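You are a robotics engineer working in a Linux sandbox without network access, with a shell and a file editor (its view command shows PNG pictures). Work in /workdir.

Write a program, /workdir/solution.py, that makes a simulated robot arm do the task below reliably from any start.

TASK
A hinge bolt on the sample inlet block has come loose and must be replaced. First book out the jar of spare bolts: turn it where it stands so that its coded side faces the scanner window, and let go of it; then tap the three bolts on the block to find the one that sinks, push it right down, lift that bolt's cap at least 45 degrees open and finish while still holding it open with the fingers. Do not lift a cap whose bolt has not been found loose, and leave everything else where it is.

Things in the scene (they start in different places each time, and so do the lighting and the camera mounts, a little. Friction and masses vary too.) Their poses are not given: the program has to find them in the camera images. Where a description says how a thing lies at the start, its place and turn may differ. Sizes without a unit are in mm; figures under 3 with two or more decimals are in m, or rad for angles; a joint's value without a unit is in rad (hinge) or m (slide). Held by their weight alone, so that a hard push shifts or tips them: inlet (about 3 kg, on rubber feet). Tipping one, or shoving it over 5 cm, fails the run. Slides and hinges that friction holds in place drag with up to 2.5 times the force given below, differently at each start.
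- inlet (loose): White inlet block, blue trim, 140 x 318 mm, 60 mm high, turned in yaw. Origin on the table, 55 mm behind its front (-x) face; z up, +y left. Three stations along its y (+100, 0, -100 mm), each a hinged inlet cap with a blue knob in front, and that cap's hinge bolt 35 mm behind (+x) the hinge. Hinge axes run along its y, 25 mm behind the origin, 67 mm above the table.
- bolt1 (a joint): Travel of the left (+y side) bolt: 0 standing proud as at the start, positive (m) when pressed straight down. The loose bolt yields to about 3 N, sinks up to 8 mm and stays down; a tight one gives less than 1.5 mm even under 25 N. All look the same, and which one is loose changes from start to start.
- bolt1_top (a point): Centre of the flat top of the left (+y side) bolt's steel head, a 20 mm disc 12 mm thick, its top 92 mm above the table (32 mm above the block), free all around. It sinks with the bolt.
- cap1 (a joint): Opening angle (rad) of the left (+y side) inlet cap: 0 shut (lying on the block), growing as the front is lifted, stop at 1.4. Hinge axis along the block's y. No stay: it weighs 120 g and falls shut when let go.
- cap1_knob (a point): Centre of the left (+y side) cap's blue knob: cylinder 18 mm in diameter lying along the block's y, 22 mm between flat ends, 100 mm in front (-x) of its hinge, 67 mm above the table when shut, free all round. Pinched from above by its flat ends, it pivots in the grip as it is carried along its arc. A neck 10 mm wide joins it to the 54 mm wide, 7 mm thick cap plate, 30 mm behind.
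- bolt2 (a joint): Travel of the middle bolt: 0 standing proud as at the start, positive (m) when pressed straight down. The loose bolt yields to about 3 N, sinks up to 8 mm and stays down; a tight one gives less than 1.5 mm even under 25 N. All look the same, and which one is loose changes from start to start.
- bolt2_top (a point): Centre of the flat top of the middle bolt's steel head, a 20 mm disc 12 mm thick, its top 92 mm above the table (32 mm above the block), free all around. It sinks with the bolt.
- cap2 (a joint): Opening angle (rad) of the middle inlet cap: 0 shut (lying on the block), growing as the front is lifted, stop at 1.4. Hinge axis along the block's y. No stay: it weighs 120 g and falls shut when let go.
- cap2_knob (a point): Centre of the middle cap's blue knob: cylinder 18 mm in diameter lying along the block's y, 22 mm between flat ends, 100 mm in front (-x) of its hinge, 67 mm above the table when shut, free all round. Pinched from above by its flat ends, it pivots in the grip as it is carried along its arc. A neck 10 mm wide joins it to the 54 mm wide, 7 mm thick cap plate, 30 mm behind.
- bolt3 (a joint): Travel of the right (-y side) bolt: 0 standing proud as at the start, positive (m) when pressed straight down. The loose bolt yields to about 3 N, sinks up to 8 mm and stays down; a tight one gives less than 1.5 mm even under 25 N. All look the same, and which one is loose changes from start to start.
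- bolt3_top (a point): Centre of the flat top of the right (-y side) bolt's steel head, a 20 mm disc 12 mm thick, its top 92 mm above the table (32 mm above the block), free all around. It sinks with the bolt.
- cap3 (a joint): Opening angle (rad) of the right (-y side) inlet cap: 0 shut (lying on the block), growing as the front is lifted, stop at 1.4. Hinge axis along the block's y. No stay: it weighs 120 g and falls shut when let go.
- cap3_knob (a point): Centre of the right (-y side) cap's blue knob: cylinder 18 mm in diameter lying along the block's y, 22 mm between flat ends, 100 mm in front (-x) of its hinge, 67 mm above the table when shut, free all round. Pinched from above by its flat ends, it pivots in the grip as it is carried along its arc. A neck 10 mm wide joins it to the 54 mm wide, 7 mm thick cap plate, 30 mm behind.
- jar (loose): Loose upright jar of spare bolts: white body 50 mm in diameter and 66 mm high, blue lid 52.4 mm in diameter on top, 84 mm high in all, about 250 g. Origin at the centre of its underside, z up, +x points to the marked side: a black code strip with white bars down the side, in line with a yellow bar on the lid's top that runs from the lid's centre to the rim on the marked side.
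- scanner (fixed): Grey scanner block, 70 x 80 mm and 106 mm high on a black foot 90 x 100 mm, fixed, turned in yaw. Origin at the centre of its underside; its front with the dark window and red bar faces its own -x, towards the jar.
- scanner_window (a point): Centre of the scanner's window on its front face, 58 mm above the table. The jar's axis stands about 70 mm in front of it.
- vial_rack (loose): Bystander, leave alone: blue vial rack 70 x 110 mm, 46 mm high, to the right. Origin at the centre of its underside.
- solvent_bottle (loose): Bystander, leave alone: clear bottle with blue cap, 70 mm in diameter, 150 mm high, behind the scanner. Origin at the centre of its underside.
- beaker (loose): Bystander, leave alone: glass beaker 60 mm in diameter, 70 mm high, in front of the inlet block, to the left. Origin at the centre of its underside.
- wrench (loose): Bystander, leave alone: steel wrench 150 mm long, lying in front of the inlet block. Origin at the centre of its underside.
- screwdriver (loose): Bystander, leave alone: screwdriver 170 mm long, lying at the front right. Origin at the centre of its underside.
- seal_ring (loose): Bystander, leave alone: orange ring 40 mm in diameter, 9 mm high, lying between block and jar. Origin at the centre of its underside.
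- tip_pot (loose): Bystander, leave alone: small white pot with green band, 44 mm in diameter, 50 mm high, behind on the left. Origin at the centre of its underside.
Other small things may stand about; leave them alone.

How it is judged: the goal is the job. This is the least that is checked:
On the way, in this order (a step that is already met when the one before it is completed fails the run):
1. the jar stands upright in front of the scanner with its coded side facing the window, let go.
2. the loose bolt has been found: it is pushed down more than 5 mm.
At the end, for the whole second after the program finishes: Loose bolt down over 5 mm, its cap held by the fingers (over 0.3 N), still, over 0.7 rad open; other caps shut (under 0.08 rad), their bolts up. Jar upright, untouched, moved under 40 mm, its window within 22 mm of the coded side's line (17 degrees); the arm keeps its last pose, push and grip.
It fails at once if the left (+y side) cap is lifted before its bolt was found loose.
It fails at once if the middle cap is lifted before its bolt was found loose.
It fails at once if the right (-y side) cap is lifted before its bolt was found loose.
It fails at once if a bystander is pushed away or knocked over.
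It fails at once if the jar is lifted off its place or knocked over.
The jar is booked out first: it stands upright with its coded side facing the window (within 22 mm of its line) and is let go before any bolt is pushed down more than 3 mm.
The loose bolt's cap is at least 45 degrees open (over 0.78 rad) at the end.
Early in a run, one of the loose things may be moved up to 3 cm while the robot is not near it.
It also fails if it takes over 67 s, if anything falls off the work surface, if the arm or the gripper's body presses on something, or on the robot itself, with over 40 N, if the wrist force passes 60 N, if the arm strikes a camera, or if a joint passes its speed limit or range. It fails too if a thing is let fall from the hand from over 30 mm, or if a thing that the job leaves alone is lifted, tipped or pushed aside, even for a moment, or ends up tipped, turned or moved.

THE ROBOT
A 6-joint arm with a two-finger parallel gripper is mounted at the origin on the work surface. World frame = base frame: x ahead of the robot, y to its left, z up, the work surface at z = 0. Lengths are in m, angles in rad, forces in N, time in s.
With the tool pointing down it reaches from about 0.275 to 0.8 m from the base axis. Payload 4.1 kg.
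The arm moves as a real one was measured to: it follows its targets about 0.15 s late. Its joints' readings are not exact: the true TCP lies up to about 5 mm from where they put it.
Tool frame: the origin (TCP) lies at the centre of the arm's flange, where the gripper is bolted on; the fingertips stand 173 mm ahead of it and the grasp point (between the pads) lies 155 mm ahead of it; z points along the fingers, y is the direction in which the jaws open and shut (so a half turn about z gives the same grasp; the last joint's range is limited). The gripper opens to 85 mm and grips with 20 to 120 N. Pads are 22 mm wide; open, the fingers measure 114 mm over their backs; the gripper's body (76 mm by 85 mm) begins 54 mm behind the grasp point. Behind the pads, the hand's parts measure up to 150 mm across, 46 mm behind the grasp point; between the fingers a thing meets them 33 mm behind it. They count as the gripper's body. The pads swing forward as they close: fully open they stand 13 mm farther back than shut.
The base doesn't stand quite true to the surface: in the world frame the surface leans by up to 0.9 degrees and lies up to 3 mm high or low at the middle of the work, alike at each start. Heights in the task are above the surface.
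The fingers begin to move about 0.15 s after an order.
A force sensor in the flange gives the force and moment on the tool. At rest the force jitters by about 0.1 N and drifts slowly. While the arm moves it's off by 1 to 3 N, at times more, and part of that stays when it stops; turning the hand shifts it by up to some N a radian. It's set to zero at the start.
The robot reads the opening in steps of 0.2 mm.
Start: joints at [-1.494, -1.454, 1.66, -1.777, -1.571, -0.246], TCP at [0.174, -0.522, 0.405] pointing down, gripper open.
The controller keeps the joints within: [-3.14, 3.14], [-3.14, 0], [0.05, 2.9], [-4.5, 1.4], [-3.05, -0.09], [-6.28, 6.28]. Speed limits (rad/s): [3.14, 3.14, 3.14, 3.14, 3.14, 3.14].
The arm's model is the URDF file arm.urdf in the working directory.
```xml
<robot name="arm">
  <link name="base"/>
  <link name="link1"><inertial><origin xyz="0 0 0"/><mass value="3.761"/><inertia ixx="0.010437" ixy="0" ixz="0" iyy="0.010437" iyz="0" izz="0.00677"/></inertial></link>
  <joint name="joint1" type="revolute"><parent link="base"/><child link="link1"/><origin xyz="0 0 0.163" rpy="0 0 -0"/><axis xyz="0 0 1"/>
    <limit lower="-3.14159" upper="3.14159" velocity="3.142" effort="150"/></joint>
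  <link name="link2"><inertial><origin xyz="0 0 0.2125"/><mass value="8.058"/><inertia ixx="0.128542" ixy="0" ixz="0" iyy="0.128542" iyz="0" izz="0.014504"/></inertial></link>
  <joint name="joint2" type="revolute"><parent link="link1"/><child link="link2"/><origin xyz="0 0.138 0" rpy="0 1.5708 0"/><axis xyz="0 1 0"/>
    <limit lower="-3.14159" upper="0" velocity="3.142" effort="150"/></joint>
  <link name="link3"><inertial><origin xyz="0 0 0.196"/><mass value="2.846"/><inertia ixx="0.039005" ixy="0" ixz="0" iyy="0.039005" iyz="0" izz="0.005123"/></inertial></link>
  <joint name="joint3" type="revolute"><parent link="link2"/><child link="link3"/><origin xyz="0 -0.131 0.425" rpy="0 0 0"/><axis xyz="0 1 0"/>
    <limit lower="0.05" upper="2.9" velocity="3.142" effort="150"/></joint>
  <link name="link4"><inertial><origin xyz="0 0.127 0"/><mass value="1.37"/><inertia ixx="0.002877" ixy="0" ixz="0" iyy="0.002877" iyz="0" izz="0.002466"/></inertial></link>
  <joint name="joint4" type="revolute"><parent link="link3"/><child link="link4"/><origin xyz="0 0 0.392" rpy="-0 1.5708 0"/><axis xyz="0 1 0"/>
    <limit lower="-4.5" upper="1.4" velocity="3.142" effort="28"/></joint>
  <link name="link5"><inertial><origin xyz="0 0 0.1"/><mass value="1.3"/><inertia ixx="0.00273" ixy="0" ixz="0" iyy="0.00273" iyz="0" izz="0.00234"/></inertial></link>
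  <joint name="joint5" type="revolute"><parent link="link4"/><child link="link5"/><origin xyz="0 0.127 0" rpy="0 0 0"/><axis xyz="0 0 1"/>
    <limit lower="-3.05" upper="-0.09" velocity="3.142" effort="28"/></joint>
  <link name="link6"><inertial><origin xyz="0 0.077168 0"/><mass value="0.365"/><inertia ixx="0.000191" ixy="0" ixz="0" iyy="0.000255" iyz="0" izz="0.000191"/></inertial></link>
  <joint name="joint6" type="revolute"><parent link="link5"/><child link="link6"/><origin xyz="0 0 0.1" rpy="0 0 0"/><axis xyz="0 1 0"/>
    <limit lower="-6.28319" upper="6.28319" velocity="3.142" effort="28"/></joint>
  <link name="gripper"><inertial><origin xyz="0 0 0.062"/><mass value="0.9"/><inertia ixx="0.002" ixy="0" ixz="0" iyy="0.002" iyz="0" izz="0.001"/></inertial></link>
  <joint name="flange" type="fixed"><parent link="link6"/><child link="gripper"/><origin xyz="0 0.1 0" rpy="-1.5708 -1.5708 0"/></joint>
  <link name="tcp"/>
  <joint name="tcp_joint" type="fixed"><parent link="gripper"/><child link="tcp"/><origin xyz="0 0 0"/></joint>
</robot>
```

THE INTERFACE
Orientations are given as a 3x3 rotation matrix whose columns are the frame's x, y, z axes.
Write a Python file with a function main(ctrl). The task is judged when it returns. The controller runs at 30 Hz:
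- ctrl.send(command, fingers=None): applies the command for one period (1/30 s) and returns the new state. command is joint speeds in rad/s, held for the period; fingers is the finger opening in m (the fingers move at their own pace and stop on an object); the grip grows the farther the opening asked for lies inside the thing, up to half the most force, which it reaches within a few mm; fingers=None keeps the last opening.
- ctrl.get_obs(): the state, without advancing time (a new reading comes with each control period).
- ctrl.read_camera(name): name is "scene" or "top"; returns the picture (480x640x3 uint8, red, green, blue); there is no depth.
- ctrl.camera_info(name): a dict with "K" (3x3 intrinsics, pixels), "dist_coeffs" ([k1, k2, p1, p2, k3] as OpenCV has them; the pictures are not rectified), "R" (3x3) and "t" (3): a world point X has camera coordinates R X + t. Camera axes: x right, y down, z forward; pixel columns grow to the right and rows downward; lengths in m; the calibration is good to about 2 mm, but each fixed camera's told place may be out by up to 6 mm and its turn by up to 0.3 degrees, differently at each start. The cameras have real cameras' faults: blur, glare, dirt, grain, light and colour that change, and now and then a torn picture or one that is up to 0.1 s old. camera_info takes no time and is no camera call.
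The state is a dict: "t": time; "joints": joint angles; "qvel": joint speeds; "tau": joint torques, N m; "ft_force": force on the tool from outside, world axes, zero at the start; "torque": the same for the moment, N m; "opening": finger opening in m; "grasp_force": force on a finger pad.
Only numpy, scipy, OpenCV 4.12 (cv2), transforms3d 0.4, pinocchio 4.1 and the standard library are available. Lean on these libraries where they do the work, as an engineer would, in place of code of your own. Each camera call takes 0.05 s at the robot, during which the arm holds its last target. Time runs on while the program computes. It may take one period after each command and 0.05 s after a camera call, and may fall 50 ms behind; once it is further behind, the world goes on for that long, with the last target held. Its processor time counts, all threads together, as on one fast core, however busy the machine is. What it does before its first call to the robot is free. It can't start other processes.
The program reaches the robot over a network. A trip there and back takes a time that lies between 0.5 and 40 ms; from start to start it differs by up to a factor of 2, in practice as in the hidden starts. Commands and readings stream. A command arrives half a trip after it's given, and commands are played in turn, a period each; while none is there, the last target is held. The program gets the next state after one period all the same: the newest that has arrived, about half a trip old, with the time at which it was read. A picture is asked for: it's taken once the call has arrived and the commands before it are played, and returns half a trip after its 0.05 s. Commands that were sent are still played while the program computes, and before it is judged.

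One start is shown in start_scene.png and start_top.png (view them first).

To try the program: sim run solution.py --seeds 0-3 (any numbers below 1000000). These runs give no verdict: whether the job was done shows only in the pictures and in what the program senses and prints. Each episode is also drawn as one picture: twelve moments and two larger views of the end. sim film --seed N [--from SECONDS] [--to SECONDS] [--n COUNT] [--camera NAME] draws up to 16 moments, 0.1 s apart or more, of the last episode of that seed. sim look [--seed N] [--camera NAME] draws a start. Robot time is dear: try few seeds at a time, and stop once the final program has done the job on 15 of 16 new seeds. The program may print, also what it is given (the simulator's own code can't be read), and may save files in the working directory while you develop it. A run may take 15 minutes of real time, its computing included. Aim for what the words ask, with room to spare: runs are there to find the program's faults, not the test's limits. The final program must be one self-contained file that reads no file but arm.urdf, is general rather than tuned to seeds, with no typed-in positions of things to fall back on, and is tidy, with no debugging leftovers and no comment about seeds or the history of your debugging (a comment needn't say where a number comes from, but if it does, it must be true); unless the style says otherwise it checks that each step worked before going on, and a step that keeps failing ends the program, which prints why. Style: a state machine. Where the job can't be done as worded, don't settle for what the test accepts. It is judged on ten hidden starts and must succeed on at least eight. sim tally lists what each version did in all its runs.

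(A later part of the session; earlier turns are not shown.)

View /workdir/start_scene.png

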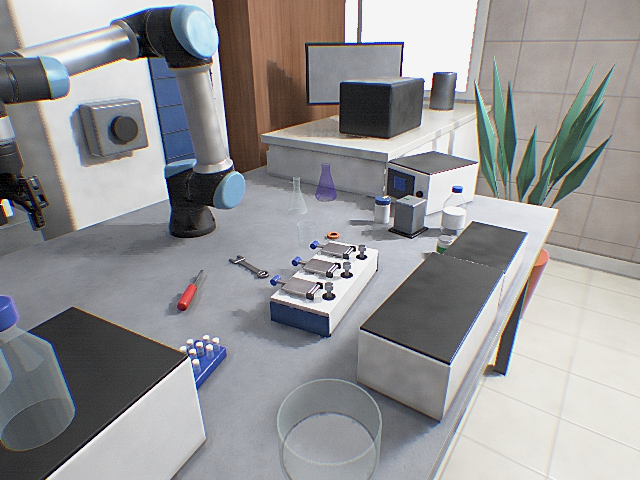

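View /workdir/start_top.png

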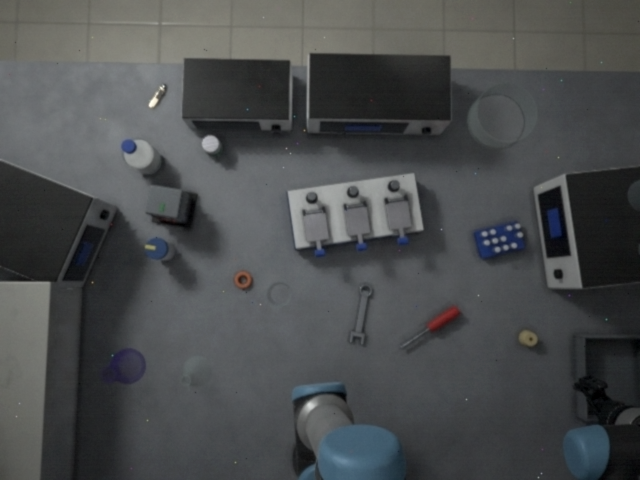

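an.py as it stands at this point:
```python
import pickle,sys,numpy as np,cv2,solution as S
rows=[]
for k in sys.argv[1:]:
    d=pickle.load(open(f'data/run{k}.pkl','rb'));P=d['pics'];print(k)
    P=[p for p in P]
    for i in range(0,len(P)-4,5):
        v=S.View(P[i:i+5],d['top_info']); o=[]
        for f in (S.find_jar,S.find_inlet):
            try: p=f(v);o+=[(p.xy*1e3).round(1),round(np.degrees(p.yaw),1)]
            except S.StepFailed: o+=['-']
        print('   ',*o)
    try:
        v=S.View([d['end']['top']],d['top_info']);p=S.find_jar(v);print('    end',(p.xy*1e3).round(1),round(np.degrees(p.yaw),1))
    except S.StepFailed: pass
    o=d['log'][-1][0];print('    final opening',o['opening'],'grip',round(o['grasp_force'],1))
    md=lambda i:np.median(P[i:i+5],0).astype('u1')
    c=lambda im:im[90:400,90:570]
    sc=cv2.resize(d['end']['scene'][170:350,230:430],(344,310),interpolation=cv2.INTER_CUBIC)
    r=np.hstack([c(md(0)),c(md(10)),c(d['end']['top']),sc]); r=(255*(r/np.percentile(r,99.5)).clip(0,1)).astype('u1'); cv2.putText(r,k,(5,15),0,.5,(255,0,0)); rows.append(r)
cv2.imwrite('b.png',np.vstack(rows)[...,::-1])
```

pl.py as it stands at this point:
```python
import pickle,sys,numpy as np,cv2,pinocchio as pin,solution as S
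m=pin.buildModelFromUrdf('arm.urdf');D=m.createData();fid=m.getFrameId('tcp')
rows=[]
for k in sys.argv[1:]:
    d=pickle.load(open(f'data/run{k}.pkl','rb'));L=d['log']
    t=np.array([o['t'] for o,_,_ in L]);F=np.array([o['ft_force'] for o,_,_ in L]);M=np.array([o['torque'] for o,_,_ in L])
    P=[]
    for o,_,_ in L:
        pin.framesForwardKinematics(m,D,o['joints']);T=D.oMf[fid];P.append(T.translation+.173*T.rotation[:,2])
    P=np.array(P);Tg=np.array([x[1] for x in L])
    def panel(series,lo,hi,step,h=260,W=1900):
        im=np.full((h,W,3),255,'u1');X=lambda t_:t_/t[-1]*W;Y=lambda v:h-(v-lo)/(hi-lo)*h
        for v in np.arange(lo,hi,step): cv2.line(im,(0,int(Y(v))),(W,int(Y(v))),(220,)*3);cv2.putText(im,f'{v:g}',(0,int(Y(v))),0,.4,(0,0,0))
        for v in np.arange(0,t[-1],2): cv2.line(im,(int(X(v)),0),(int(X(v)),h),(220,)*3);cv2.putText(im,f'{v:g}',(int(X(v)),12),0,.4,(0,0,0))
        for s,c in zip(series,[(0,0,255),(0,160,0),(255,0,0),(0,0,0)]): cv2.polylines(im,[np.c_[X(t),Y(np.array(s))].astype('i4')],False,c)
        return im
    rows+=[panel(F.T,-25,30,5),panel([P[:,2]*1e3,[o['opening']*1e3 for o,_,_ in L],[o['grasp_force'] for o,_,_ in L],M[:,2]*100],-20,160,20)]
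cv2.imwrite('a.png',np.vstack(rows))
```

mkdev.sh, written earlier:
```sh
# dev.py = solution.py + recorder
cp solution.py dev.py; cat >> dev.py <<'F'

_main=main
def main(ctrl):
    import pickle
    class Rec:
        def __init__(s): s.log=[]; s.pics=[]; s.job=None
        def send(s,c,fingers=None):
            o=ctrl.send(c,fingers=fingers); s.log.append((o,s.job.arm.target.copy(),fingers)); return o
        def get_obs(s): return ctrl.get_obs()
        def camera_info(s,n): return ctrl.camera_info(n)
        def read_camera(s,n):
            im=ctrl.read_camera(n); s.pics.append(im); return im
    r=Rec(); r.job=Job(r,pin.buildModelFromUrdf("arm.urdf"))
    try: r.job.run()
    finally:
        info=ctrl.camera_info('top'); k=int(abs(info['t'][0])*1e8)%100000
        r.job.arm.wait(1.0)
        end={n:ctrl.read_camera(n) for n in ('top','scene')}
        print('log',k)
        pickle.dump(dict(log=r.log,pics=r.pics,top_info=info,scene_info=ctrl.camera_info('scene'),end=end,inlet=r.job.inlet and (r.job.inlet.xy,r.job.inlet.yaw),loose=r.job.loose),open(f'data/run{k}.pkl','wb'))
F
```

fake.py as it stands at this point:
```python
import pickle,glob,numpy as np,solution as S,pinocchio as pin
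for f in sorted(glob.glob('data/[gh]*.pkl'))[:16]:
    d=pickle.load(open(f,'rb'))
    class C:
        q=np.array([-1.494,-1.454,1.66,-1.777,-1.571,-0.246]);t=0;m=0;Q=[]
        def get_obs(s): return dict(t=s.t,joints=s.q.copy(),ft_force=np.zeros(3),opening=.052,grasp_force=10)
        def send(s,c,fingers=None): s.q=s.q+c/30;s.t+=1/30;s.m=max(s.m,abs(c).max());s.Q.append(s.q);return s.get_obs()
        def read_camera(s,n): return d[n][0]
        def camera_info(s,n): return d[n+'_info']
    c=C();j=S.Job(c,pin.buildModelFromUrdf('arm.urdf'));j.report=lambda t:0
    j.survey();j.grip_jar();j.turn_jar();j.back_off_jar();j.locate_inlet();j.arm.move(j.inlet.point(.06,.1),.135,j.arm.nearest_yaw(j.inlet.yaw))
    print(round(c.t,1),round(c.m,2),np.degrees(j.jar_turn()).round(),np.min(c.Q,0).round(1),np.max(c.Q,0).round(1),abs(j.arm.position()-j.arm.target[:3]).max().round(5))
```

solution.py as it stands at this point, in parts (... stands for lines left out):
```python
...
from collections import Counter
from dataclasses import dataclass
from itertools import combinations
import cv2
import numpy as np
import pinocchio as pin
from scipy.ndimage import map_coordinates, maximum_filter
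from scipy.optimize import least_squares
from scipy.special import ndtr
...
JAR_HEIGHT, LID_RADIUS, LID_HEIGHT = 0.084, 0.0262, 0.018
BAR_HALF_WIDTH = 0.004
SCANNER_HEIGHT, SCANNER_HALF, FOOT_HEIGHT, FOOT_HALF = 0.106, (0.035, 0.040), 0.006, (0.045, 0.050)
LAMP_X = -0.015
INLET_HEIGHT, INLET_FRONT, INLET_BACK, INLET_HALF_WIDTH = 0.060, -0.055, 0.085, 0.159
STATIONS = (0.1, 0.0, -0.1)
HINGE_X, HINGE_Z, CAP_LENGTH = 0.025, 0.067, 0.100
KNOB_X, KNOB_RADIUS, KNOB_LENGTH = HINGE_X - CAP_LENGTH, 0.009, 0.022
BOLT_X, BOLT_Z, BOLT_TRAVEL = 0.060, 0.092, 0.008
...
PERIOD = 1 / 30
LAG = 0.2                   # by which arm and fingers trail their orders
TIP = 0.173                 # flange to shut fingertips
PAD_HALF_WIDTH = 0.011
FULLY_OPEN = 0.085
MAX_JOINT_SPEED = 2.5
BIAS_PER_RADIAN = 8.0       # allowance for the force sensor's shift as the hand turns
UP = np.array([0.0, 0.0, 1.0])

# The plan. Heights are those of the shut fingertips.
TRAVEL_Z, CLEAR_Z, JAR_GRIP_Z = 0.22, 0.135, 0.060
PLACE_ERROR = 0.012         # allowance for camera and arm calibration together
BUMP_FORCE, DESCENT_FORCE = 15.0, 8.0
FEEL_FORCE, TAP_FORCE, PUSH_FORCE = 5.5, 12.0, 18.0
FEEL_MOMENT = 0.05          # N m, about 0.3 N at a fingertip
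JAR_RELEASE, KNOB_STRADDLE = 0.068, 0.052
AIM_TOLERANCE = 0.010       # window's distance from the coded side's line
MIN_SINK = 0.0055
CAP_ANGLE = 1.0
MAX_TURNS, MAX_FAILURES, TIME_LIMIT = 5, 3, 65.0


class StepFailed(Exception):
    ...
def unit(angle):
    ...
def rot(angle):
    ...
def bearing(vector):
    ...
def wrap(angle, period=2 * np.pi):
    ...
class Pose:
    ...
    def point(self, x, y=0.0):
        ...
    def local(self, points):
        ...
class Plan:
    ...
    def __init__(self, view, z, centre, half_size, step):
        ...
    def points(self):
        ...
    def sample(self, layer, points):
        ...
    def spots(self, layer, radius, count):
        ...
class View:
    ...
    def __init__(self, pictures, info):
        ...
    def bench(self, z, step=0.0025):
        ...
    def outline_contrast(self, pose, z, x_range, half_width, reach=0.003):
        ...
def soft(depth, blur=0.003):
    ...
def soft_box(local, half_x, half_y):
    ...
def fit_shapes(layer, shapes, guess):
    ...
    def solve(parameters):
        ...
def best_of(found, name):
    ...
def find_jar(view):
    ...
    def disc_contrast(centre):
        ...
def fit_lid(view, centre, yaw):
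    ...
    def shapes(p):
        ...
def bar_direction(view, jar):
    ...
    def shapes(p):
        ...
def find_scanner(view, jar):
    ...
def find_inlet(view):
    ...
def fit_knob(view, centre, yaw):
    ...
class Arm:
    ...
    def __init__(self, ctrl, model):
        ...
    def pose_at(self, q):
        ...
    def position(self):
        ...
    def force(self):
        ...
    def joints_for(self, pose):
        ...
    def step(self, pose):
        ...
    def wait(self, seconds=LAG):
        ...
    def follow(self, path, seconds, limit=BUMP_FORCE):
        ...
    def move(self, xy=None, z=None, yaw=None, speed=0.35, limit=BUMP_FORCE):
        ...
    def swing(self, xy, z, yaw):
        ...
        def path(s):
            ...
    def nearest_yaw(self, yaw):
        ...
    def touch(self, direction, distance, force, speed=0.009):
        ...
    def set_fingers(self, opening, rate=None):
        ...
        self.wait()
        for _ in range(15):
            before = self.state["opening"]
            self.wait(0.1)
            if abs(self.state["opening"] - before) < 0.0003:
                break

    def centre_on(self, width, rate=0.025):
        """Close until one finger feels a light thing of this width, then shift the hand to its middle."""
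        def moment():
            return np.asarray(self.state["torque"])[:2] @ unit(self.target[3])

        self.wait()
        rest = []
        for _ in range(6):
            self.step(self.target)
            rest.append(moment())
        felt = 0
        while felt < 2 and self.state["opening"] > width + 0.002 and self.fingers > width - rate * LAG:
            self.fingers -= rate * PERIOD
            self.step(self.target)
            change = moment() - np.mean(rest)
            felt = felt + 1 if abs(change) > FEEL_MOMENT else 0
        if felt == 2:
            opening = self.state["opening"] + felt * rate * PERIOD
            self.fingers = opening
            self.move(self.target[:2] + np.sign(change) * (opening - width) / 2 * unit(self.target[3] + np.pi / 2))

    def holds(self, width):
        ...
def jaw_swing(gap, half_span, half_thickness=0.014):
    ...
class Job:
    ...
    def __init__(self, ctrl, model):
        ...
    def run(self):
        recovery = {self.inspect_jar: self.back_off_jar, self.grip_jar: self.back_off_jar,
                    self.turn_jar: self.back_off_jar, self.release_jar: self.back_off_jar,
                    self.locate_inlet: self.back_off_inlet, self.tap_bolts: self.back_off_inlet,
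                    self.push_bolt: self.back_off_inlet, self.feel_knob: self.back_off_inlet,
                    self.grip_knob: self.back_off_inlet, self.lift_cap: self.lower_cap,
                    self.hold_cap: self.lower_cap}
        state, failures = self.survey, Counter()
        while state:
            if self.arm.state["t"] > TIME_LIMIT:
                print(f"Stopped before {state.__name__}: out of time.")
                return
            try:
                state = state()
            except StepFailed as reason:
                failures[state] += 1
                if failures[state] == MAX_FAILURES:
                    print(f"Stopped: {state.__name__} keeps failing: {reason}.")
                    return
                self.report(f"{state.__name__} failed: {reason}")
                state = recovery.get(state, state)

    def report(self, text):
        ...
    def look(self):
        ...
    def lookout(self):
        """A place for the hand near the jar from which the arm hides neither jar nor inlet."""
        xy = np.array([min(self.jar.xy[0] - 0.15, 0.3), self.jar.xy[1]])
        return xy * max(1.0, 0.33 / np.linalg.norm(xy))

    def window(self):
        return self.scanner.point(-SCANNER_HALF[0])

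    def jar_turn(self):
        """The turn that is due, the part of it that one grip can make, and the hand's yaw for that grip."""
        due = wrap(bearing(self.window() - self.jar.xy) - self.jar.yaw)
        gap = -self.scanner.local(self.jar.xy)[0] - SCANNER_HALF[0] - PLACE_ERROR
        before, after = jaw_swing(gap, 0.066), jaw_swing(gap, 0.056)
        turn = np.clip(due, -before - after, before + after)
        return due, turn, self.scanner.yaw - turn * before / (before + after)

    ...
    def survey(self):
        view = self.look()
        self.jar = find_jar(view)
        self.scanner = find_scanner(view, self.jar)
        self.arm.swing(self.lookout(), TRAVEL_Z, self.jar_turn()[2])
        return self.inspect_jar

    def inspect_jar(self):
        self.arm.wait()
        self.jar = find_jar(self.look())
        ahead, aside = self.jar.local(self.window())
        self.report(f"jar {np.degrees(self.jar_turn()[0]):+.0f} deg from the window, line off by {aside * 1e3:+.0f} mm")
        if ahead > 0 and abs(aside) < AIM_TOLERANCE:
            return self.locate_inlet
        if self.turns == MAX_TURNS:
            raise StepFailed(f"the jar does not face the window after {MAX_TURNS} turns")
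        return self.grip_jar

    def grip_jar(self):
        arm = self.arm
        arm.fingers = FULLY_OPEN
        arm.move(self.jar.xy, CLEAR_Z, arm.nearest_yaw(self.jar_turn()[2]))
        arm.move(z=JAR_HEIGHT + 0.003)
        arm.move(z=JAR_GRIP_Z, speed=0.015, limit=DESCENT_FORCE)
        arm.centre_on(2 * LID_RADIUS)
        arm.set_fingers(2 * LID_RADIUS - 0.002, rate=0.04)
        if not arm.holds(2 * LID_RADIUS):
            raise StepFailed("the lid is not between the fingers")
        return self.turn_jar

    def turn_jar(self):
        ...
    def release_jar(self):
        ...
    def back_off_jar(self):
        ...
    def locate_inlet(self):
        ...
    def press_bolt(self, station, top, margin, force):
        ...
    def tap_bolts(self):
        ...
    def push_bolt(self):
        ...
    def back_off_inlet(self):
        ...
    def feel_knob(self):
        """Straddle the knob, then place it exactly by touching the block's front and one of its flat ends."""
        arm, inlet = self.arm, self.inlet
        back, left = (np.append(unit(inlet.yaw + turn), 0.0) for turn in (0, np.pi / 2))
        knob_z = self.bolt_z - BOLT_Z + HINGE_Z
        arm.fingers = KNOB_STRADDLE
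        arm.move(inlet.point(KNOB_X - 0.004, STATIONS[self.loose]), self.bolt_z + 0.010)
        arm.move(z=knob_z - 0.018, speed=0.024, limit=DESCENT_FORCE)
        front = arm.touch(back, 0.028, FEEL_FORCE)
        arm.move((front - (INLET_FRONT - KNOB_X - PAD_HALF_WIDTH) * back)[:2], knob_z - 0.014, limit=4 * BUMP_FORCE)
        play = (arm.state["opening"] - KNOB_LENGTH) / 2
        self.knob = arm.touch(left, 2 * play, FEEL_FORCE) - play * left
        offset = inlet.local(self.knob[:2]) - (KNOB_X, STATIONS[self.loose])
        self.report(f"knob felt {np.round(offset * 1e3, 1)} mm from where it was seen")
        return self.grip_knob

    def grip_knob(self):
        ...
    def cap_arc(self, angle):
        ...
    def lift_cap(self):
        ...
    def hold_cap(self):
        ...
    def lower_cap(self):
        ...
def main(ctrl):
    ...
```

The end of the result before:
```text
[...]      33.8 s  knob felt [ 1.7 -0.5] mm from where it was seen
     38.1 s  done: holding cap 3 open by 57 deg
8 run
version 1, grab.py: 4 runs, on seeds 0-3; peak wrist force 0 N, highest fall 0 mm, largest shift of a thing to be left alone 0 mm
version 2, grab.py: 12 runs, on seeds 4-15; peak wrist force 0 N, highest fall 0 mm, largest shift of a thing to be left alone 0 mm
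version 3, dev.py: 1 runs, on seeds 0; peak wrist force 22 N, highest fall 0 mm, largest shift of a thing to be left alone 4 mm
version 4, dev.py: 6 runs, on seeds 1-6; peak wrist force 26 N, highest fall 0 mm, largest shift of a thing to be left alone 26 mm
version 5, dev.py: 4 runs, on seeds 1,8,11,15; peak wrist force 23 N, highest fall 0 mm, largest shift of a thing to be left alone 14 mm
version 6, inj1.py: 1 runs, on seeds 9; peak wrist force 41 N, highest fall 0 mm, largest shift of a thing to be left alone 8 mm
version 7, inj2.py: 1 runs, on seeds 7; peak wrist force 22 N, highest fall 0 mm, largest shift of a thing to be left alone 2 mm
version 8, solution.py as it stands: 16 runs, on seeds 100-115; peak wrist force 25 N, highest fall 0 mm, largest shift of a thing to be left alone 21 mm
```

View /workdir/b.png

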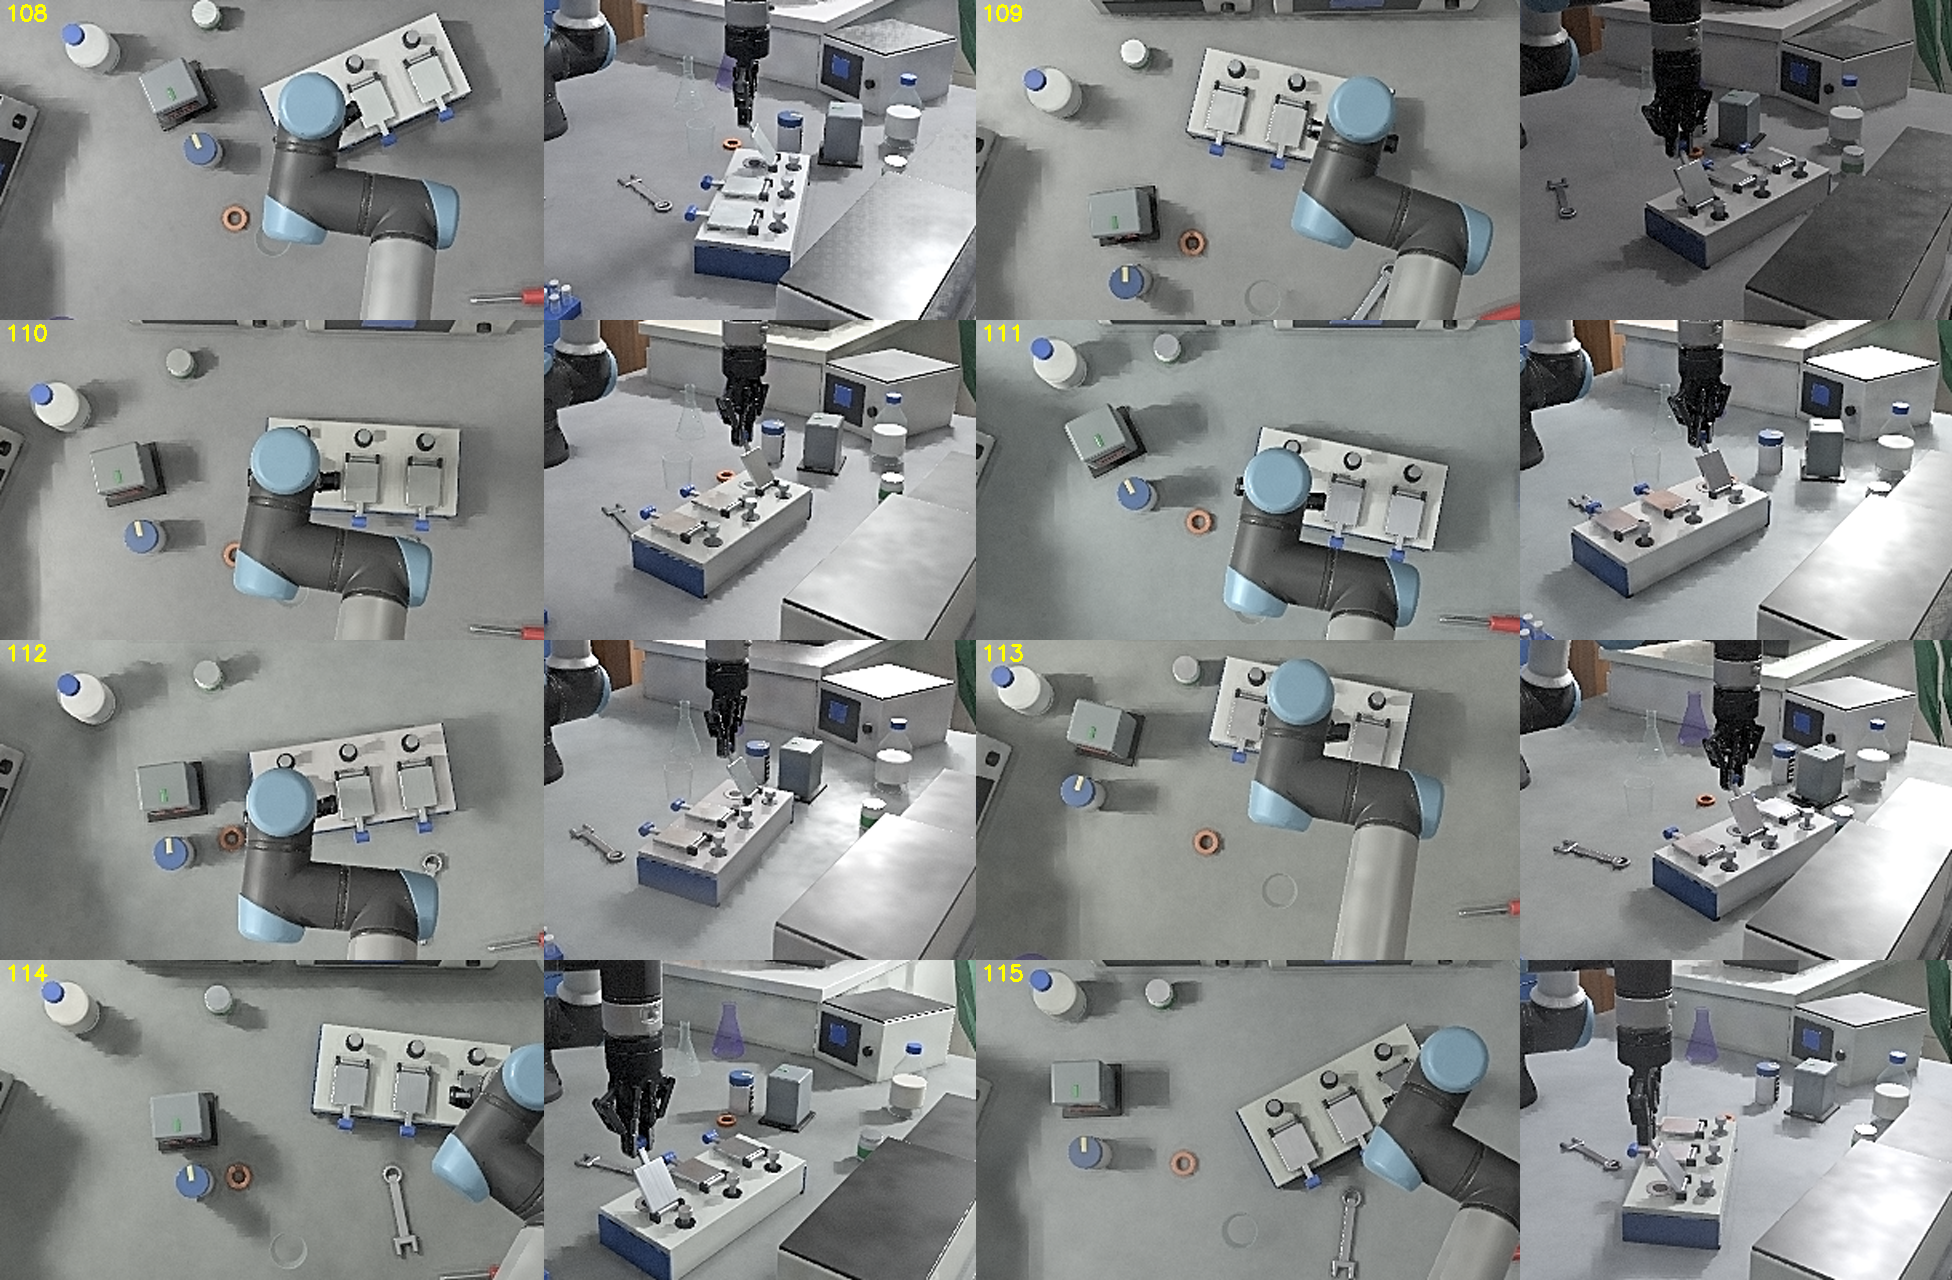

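```bash
cd /workdir; cp solution.py v8.py; python3 - <<'E'
s=open('solution.py').read()
def rep(a,b):
    global s
    assert s.count(a)==1,a
    s=s.replace(a,b)
a=s.index("    def centre_on");b=s.index("    def holds")
s=s[:a]+'''    def feel_between(self, width, rate=0.022):
        """Close until one finger feels a light thing of this width; returns how far left of the middle it stands."""
        def moment():
            self.step(self.target)
            return np.asarray(self.state["torque"])[:2] @ unit(self.target[3])

        self.wait()
        rest = np.mean([moment() for _ in range(6)])
        felt = 0
        for order in np.arange(self.fingers, width - rate * LAG, -rate * PERIOD):
            self.fingers = max(order, width + 0.001)
            change = moment() - rest
            felt = felt + 1 if abs(change) > FEEL_MOMENT else 0
            if felt == 2:
                self.fingers = self.state["opening"] + rate * PERIOD
                return np.sign(change) * (self.fingers - width) / 2
        return 0.0

'''+s[b:]
a=s.index("    def grip_jar");b=s.index("        arm.set_fingers(2 * LID_RADIUS - 0.002")
s=s[:a]+'''    def centre_on_jar(self):
        """Feel the lid from two directions, so that the hand will turn about the jar's own axis."""
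        arm, (_, turn, grip_yaw) = self.arm, self.jar_turn()
        side_yaw = self.scanner.yaw + np.sign(turn) * self.jaw_room()[0]
        apart = np.clip(grip_yaw - side_yaw, -np.pi / 2, np.pi / 2) if abs(turn) > 0.5 else 0.0
        grip_yaw = arm.nearest_yaw(grip_yaw - apart / 2) + apart / 2
        arm.fingers = FULLY_OPEN
        arm.move(self.jar.xy, CLEAR_Z, grip_yaw - apart)
        arm.move(z=JAR_HEIGHT + 0.003)
        arm.move(z=JAR_GRIP_Z, speed=0.015, limit=DESCENT_FORCE)
        ahead, left = rot(arm.target[3]).T
        arm.move(arm.target[:2] + arm.feel_between(2 * LID_RADIUS) * left)
        if apart:
            arm.set_fingers(FULLY_OPEN)
            arm.move(yaw=grip_yaw)
            arm.move(arm.target[:2] - arm.feel_between(2 * LID_RADIUS) / np.sin(apart) * ahead)
        return self.grip_jar

    def grip_jar(self):
        arm = self.arm
'''+s[b:]
rep("        return self.grip_jar\n\n    def centre_on_jar","        return self.centre_on_jar\n\n    def centre_on_jar")
rep('''    def jar_turn(self):''','''    def jaw_room(self):
        """How far the jaws may turn from parallel to the scanner's front, fully open and when letting go."""
        gap = -self.scanner.local(self.jar.xy)[0] - SCANNER_HALF[0] - PLACE_ERROR
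        return jaw_swing(gap, half_span=0.066), jaw_swing(gap, half_span=0.056)

    def jar_turn(self):''')
rep('''        gap = -self.scanner.local(self.jar.xy)[0] - SCANNER_HALF[0] - PLACE_ERROR
        before, after = jaw_swing(gap, 0.066), jaw_swing(gap, 0.056)
''','''        before, after = self.jaw_room()
''')
rep("self.lookout(), TRAVEL_Z, self.jar_turn()[2])","self.lookout(), TRAVEL_Z, self.scanner.yaw)")
rep('''self.grip_jar: self.back_off_jar,
                    self.turn_jar: self.back_off_jar, self.release_jar: self.back_off_jar,
''','''self.centre_on_jar: self.back_off_jar,
                    self.grip_jar: self.back_off_jar, self.turn_jar: self.back_off_jar,
                    self.release_jar: self.back_off_jar,
''')
rep("0.068, 0.052","0.068, 0.060")
rep("KNOB_X - 0.004","KNOB_X - 0.006");rep("knob_z - 0.018","knob_z - 0.020");rep("back, 0.028,","back, 0.032,")
open('solution.py','w').write(s)
E
sed -i 's/j.grip_jar();/j.centre_on_jar();j.grip_jar();/; s/ft_force=np.zeros(3)/ft_force=np.zeros(3),torque=np.zeros(3)/' fake.py; python3 fake.py
sh mkdev.sh; sim run dev.py --seeds 103,105 | tee out.txt;  K=$(awk '$1=="log"{print $2}' out.txt); python3 an.py $K; python3 pl.py $K; sim tally | tail -2
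```

View /workdir/a.png

```text
16.5 2.07 [-57. -57.  36.] [-1.5 -1.6  1.6 -2.2 -1.6 -0.2] [ 0.6 -1.2  1.9 -1.6 -1.6  1.1] 0.0
17.0 2.07 [-90. -90.  22.] [-1.5 -1.9  1.6 -2.2 -1.6 -0.4] [ 0.3 -1.2  2.1 -1.5 -1.6  1.4] 0.0
17.4 2.08 [-91. -91.  35.] [-1.5 -1.7  1.4 -2.2 -1.6 -0.2] [ 0.6 -1.1  1.9 -1.6 -1.6  1.4] 0.0
16.8 2.09 [-66. -66.  11.] [-1.5 -1.9  1.7 -2.3 -1.6 -0.4] [ 0.5 -1.3  2.1 -1.5 -1.6  1.6] 0.0
17.0 2.08 [-72. -72.  29.] [-1.5 -1.7  1.5 -2.2 -1.6 -0.2] [ 0.6 -1.1  1.9 -1.6 -1.6  1.4] 0.0
17.9 2.08 [-98. -98.  24.] [-1.5 -1.8  1.6 -2.2 -1.6 -0.2] [ 0.7 -1.3  2.1 -1.5 -1.6  1.8] 0.0
17.5 2.05 [-75. -75.  14.] [-1.5 -1.6  1.5 -2.1 -1.6 -0.2] [ 0.6 -1.1  1.9 -1.6 -1.6  1.8] 0.0
16.6 2.05 [-56. -56.  47.] [-1.5 -1.8  1.4 -2.2 -1.6 -0.5] [ 0.4 -1.1  2.  -1.5 -1.6  0.9] 0.0
16.4 2.08 [-58. -58.  38.] [-1.5 -1.8  1.6 -2.2 -1.6 -0.4] [ 0.5 -1.3  2.  -1.5 -1.6  0.9] 0.0
16.9 2.07 [-82. -82.  52.] [-1.5 -2.   1.7 -2.3 -1.6 -0.7] [ 0.3 -1.3  2.2 -1.5 -1.6  0.8] 0.0
18.5 2.07 [-125. -125.   45.] [-1.5 -1.8  1.3 -2.3 -1.6 -0.3] [ 0.7 -1.   2.1 -1.5 -1.6  1.9] 0.0
17.1 2.08 [-91. -91.  28.] [-1.5 -1.7  1.6 -2.2 -1.6 -0.2] [ 0.5 -1.2  2.  -1.5 -1.6  1.5] 0.0
17.9 2.08 [-116. -116.   40.] [-1.5 -1.8  1.6 -2.2 -1.6 -0.4] [ 0.4 -1.2  2.  -1.5 -1.6  1.6] 0.0
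17.8 2.08 [-122. -116.   29.] [-1.5 -1.8  1.6 -2.2 -1.6 -0.4] [ 0.5 -1.2  2.  -1.5 -1.6  1.9] 0.0
17.6 2.06 [-99. -99.  29.] [-1.5 -1.7  1.4 -2.1 -1.6 -0.2] [ 0.5 -1.1  1.9 -1.5 -1.6  1.5] 0.0
16.4 2.08 [-74. -74.  52.] [-1.5 -1.9  1.4 -2.3 -1.6 -0.7] [ 0.3 -1.1  2.1 -1.5 -1.6  0.6] 0.0
seed 103: ran (44.19 s, 0.66 s of it while the program computed)
  peaks (forces smoothed over 0.04 s; joint_speed as a share of its limit): {'wrist_N': 21.93, 'joint_speed': 0.64}
  printed:
      3.1 s  jar -111 deg from the window, line off by -66 mm
     17.2 s  jar +2 deg from the window, line off by +2 mm
     17.2 s  inlet at [ 0.51  -0.216], yaw -13 deg
     27.2 s  bolts resist at [85.5 92.1 91.3] mm
     30.4 s  bolt 1 is loose and stands 7.6 mm below the others
     37.4 s  knob felt [  0.  -10.2] mm from where it was seen
     41.8 s  done: holding cap 1 open by 57 deg
    log 7063
seed 105: ran (44.26 s, 0.71 s of it while the program computed)
  peaks (forces smoothed over 0.04 s; joint_speed as a share of its limit): {'wrist_N': 22.09, 'joint_speed': 0.64}
  printed:
      3.4 s  jar -109 deg from the window, line off by -68 mm
     17.1 s  jar +0 deg from the window, line off by +0 mm
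     17.1 s  inlet at [ 0.606 -0.009], yaw -6 deg
     28.0 s  bolts resist at [95.1 86.6 93. ] mm
     31.0 s  bolt 2 is loose and stands 7.7 mm below the others
     37.4 s  knob felt [ -4.5 -10.6] mm from where it was seen
     41.9 s  done: holding cap 2 open by 57 deg
    log 90980
seed 103 drawn, picture: /workdir/pics/film_47_103.png
seed 105 drawn, picture: /workdir/pics/film_47_105.png
2 run
7063
    [495.6 188.6] 124.4 [ 510.4 -216.1] -12.7
    [495.6 188.6] 124.3 [ 510.4 -216.2] -12.7
    [497.9 186.6] 14.0 [ 510.4 -216.2] -12.7
    [497.9 186.5] 14.0 [ 510.4 -216.2] -12.7
    end [497.9 186.5] 14.0
    final opening 0.021359999999999997 grip 28.5
90980
    [530.6 279.8] 117.7 [606.1  -9.3] -6.1
    [530.5 279.7] 117.7 [606.1  -9.4] -6.2
    [533.4 277.5] 10.2 [606.1  -9.4] -6.2
    [533.3 277.5] 10.2 [606.1  -9.4] -6.2
    end [533.4 277.6] 10.2
    final opening 0.021359999999999997 grip 27.9
version 9, dev.py: 2 runs, on seeds 103,105; peak wrist force 22 N, highest fall 0 mm, largest shift of a thing to be left alone 2 mm
The program as it stands hasn't run.
```

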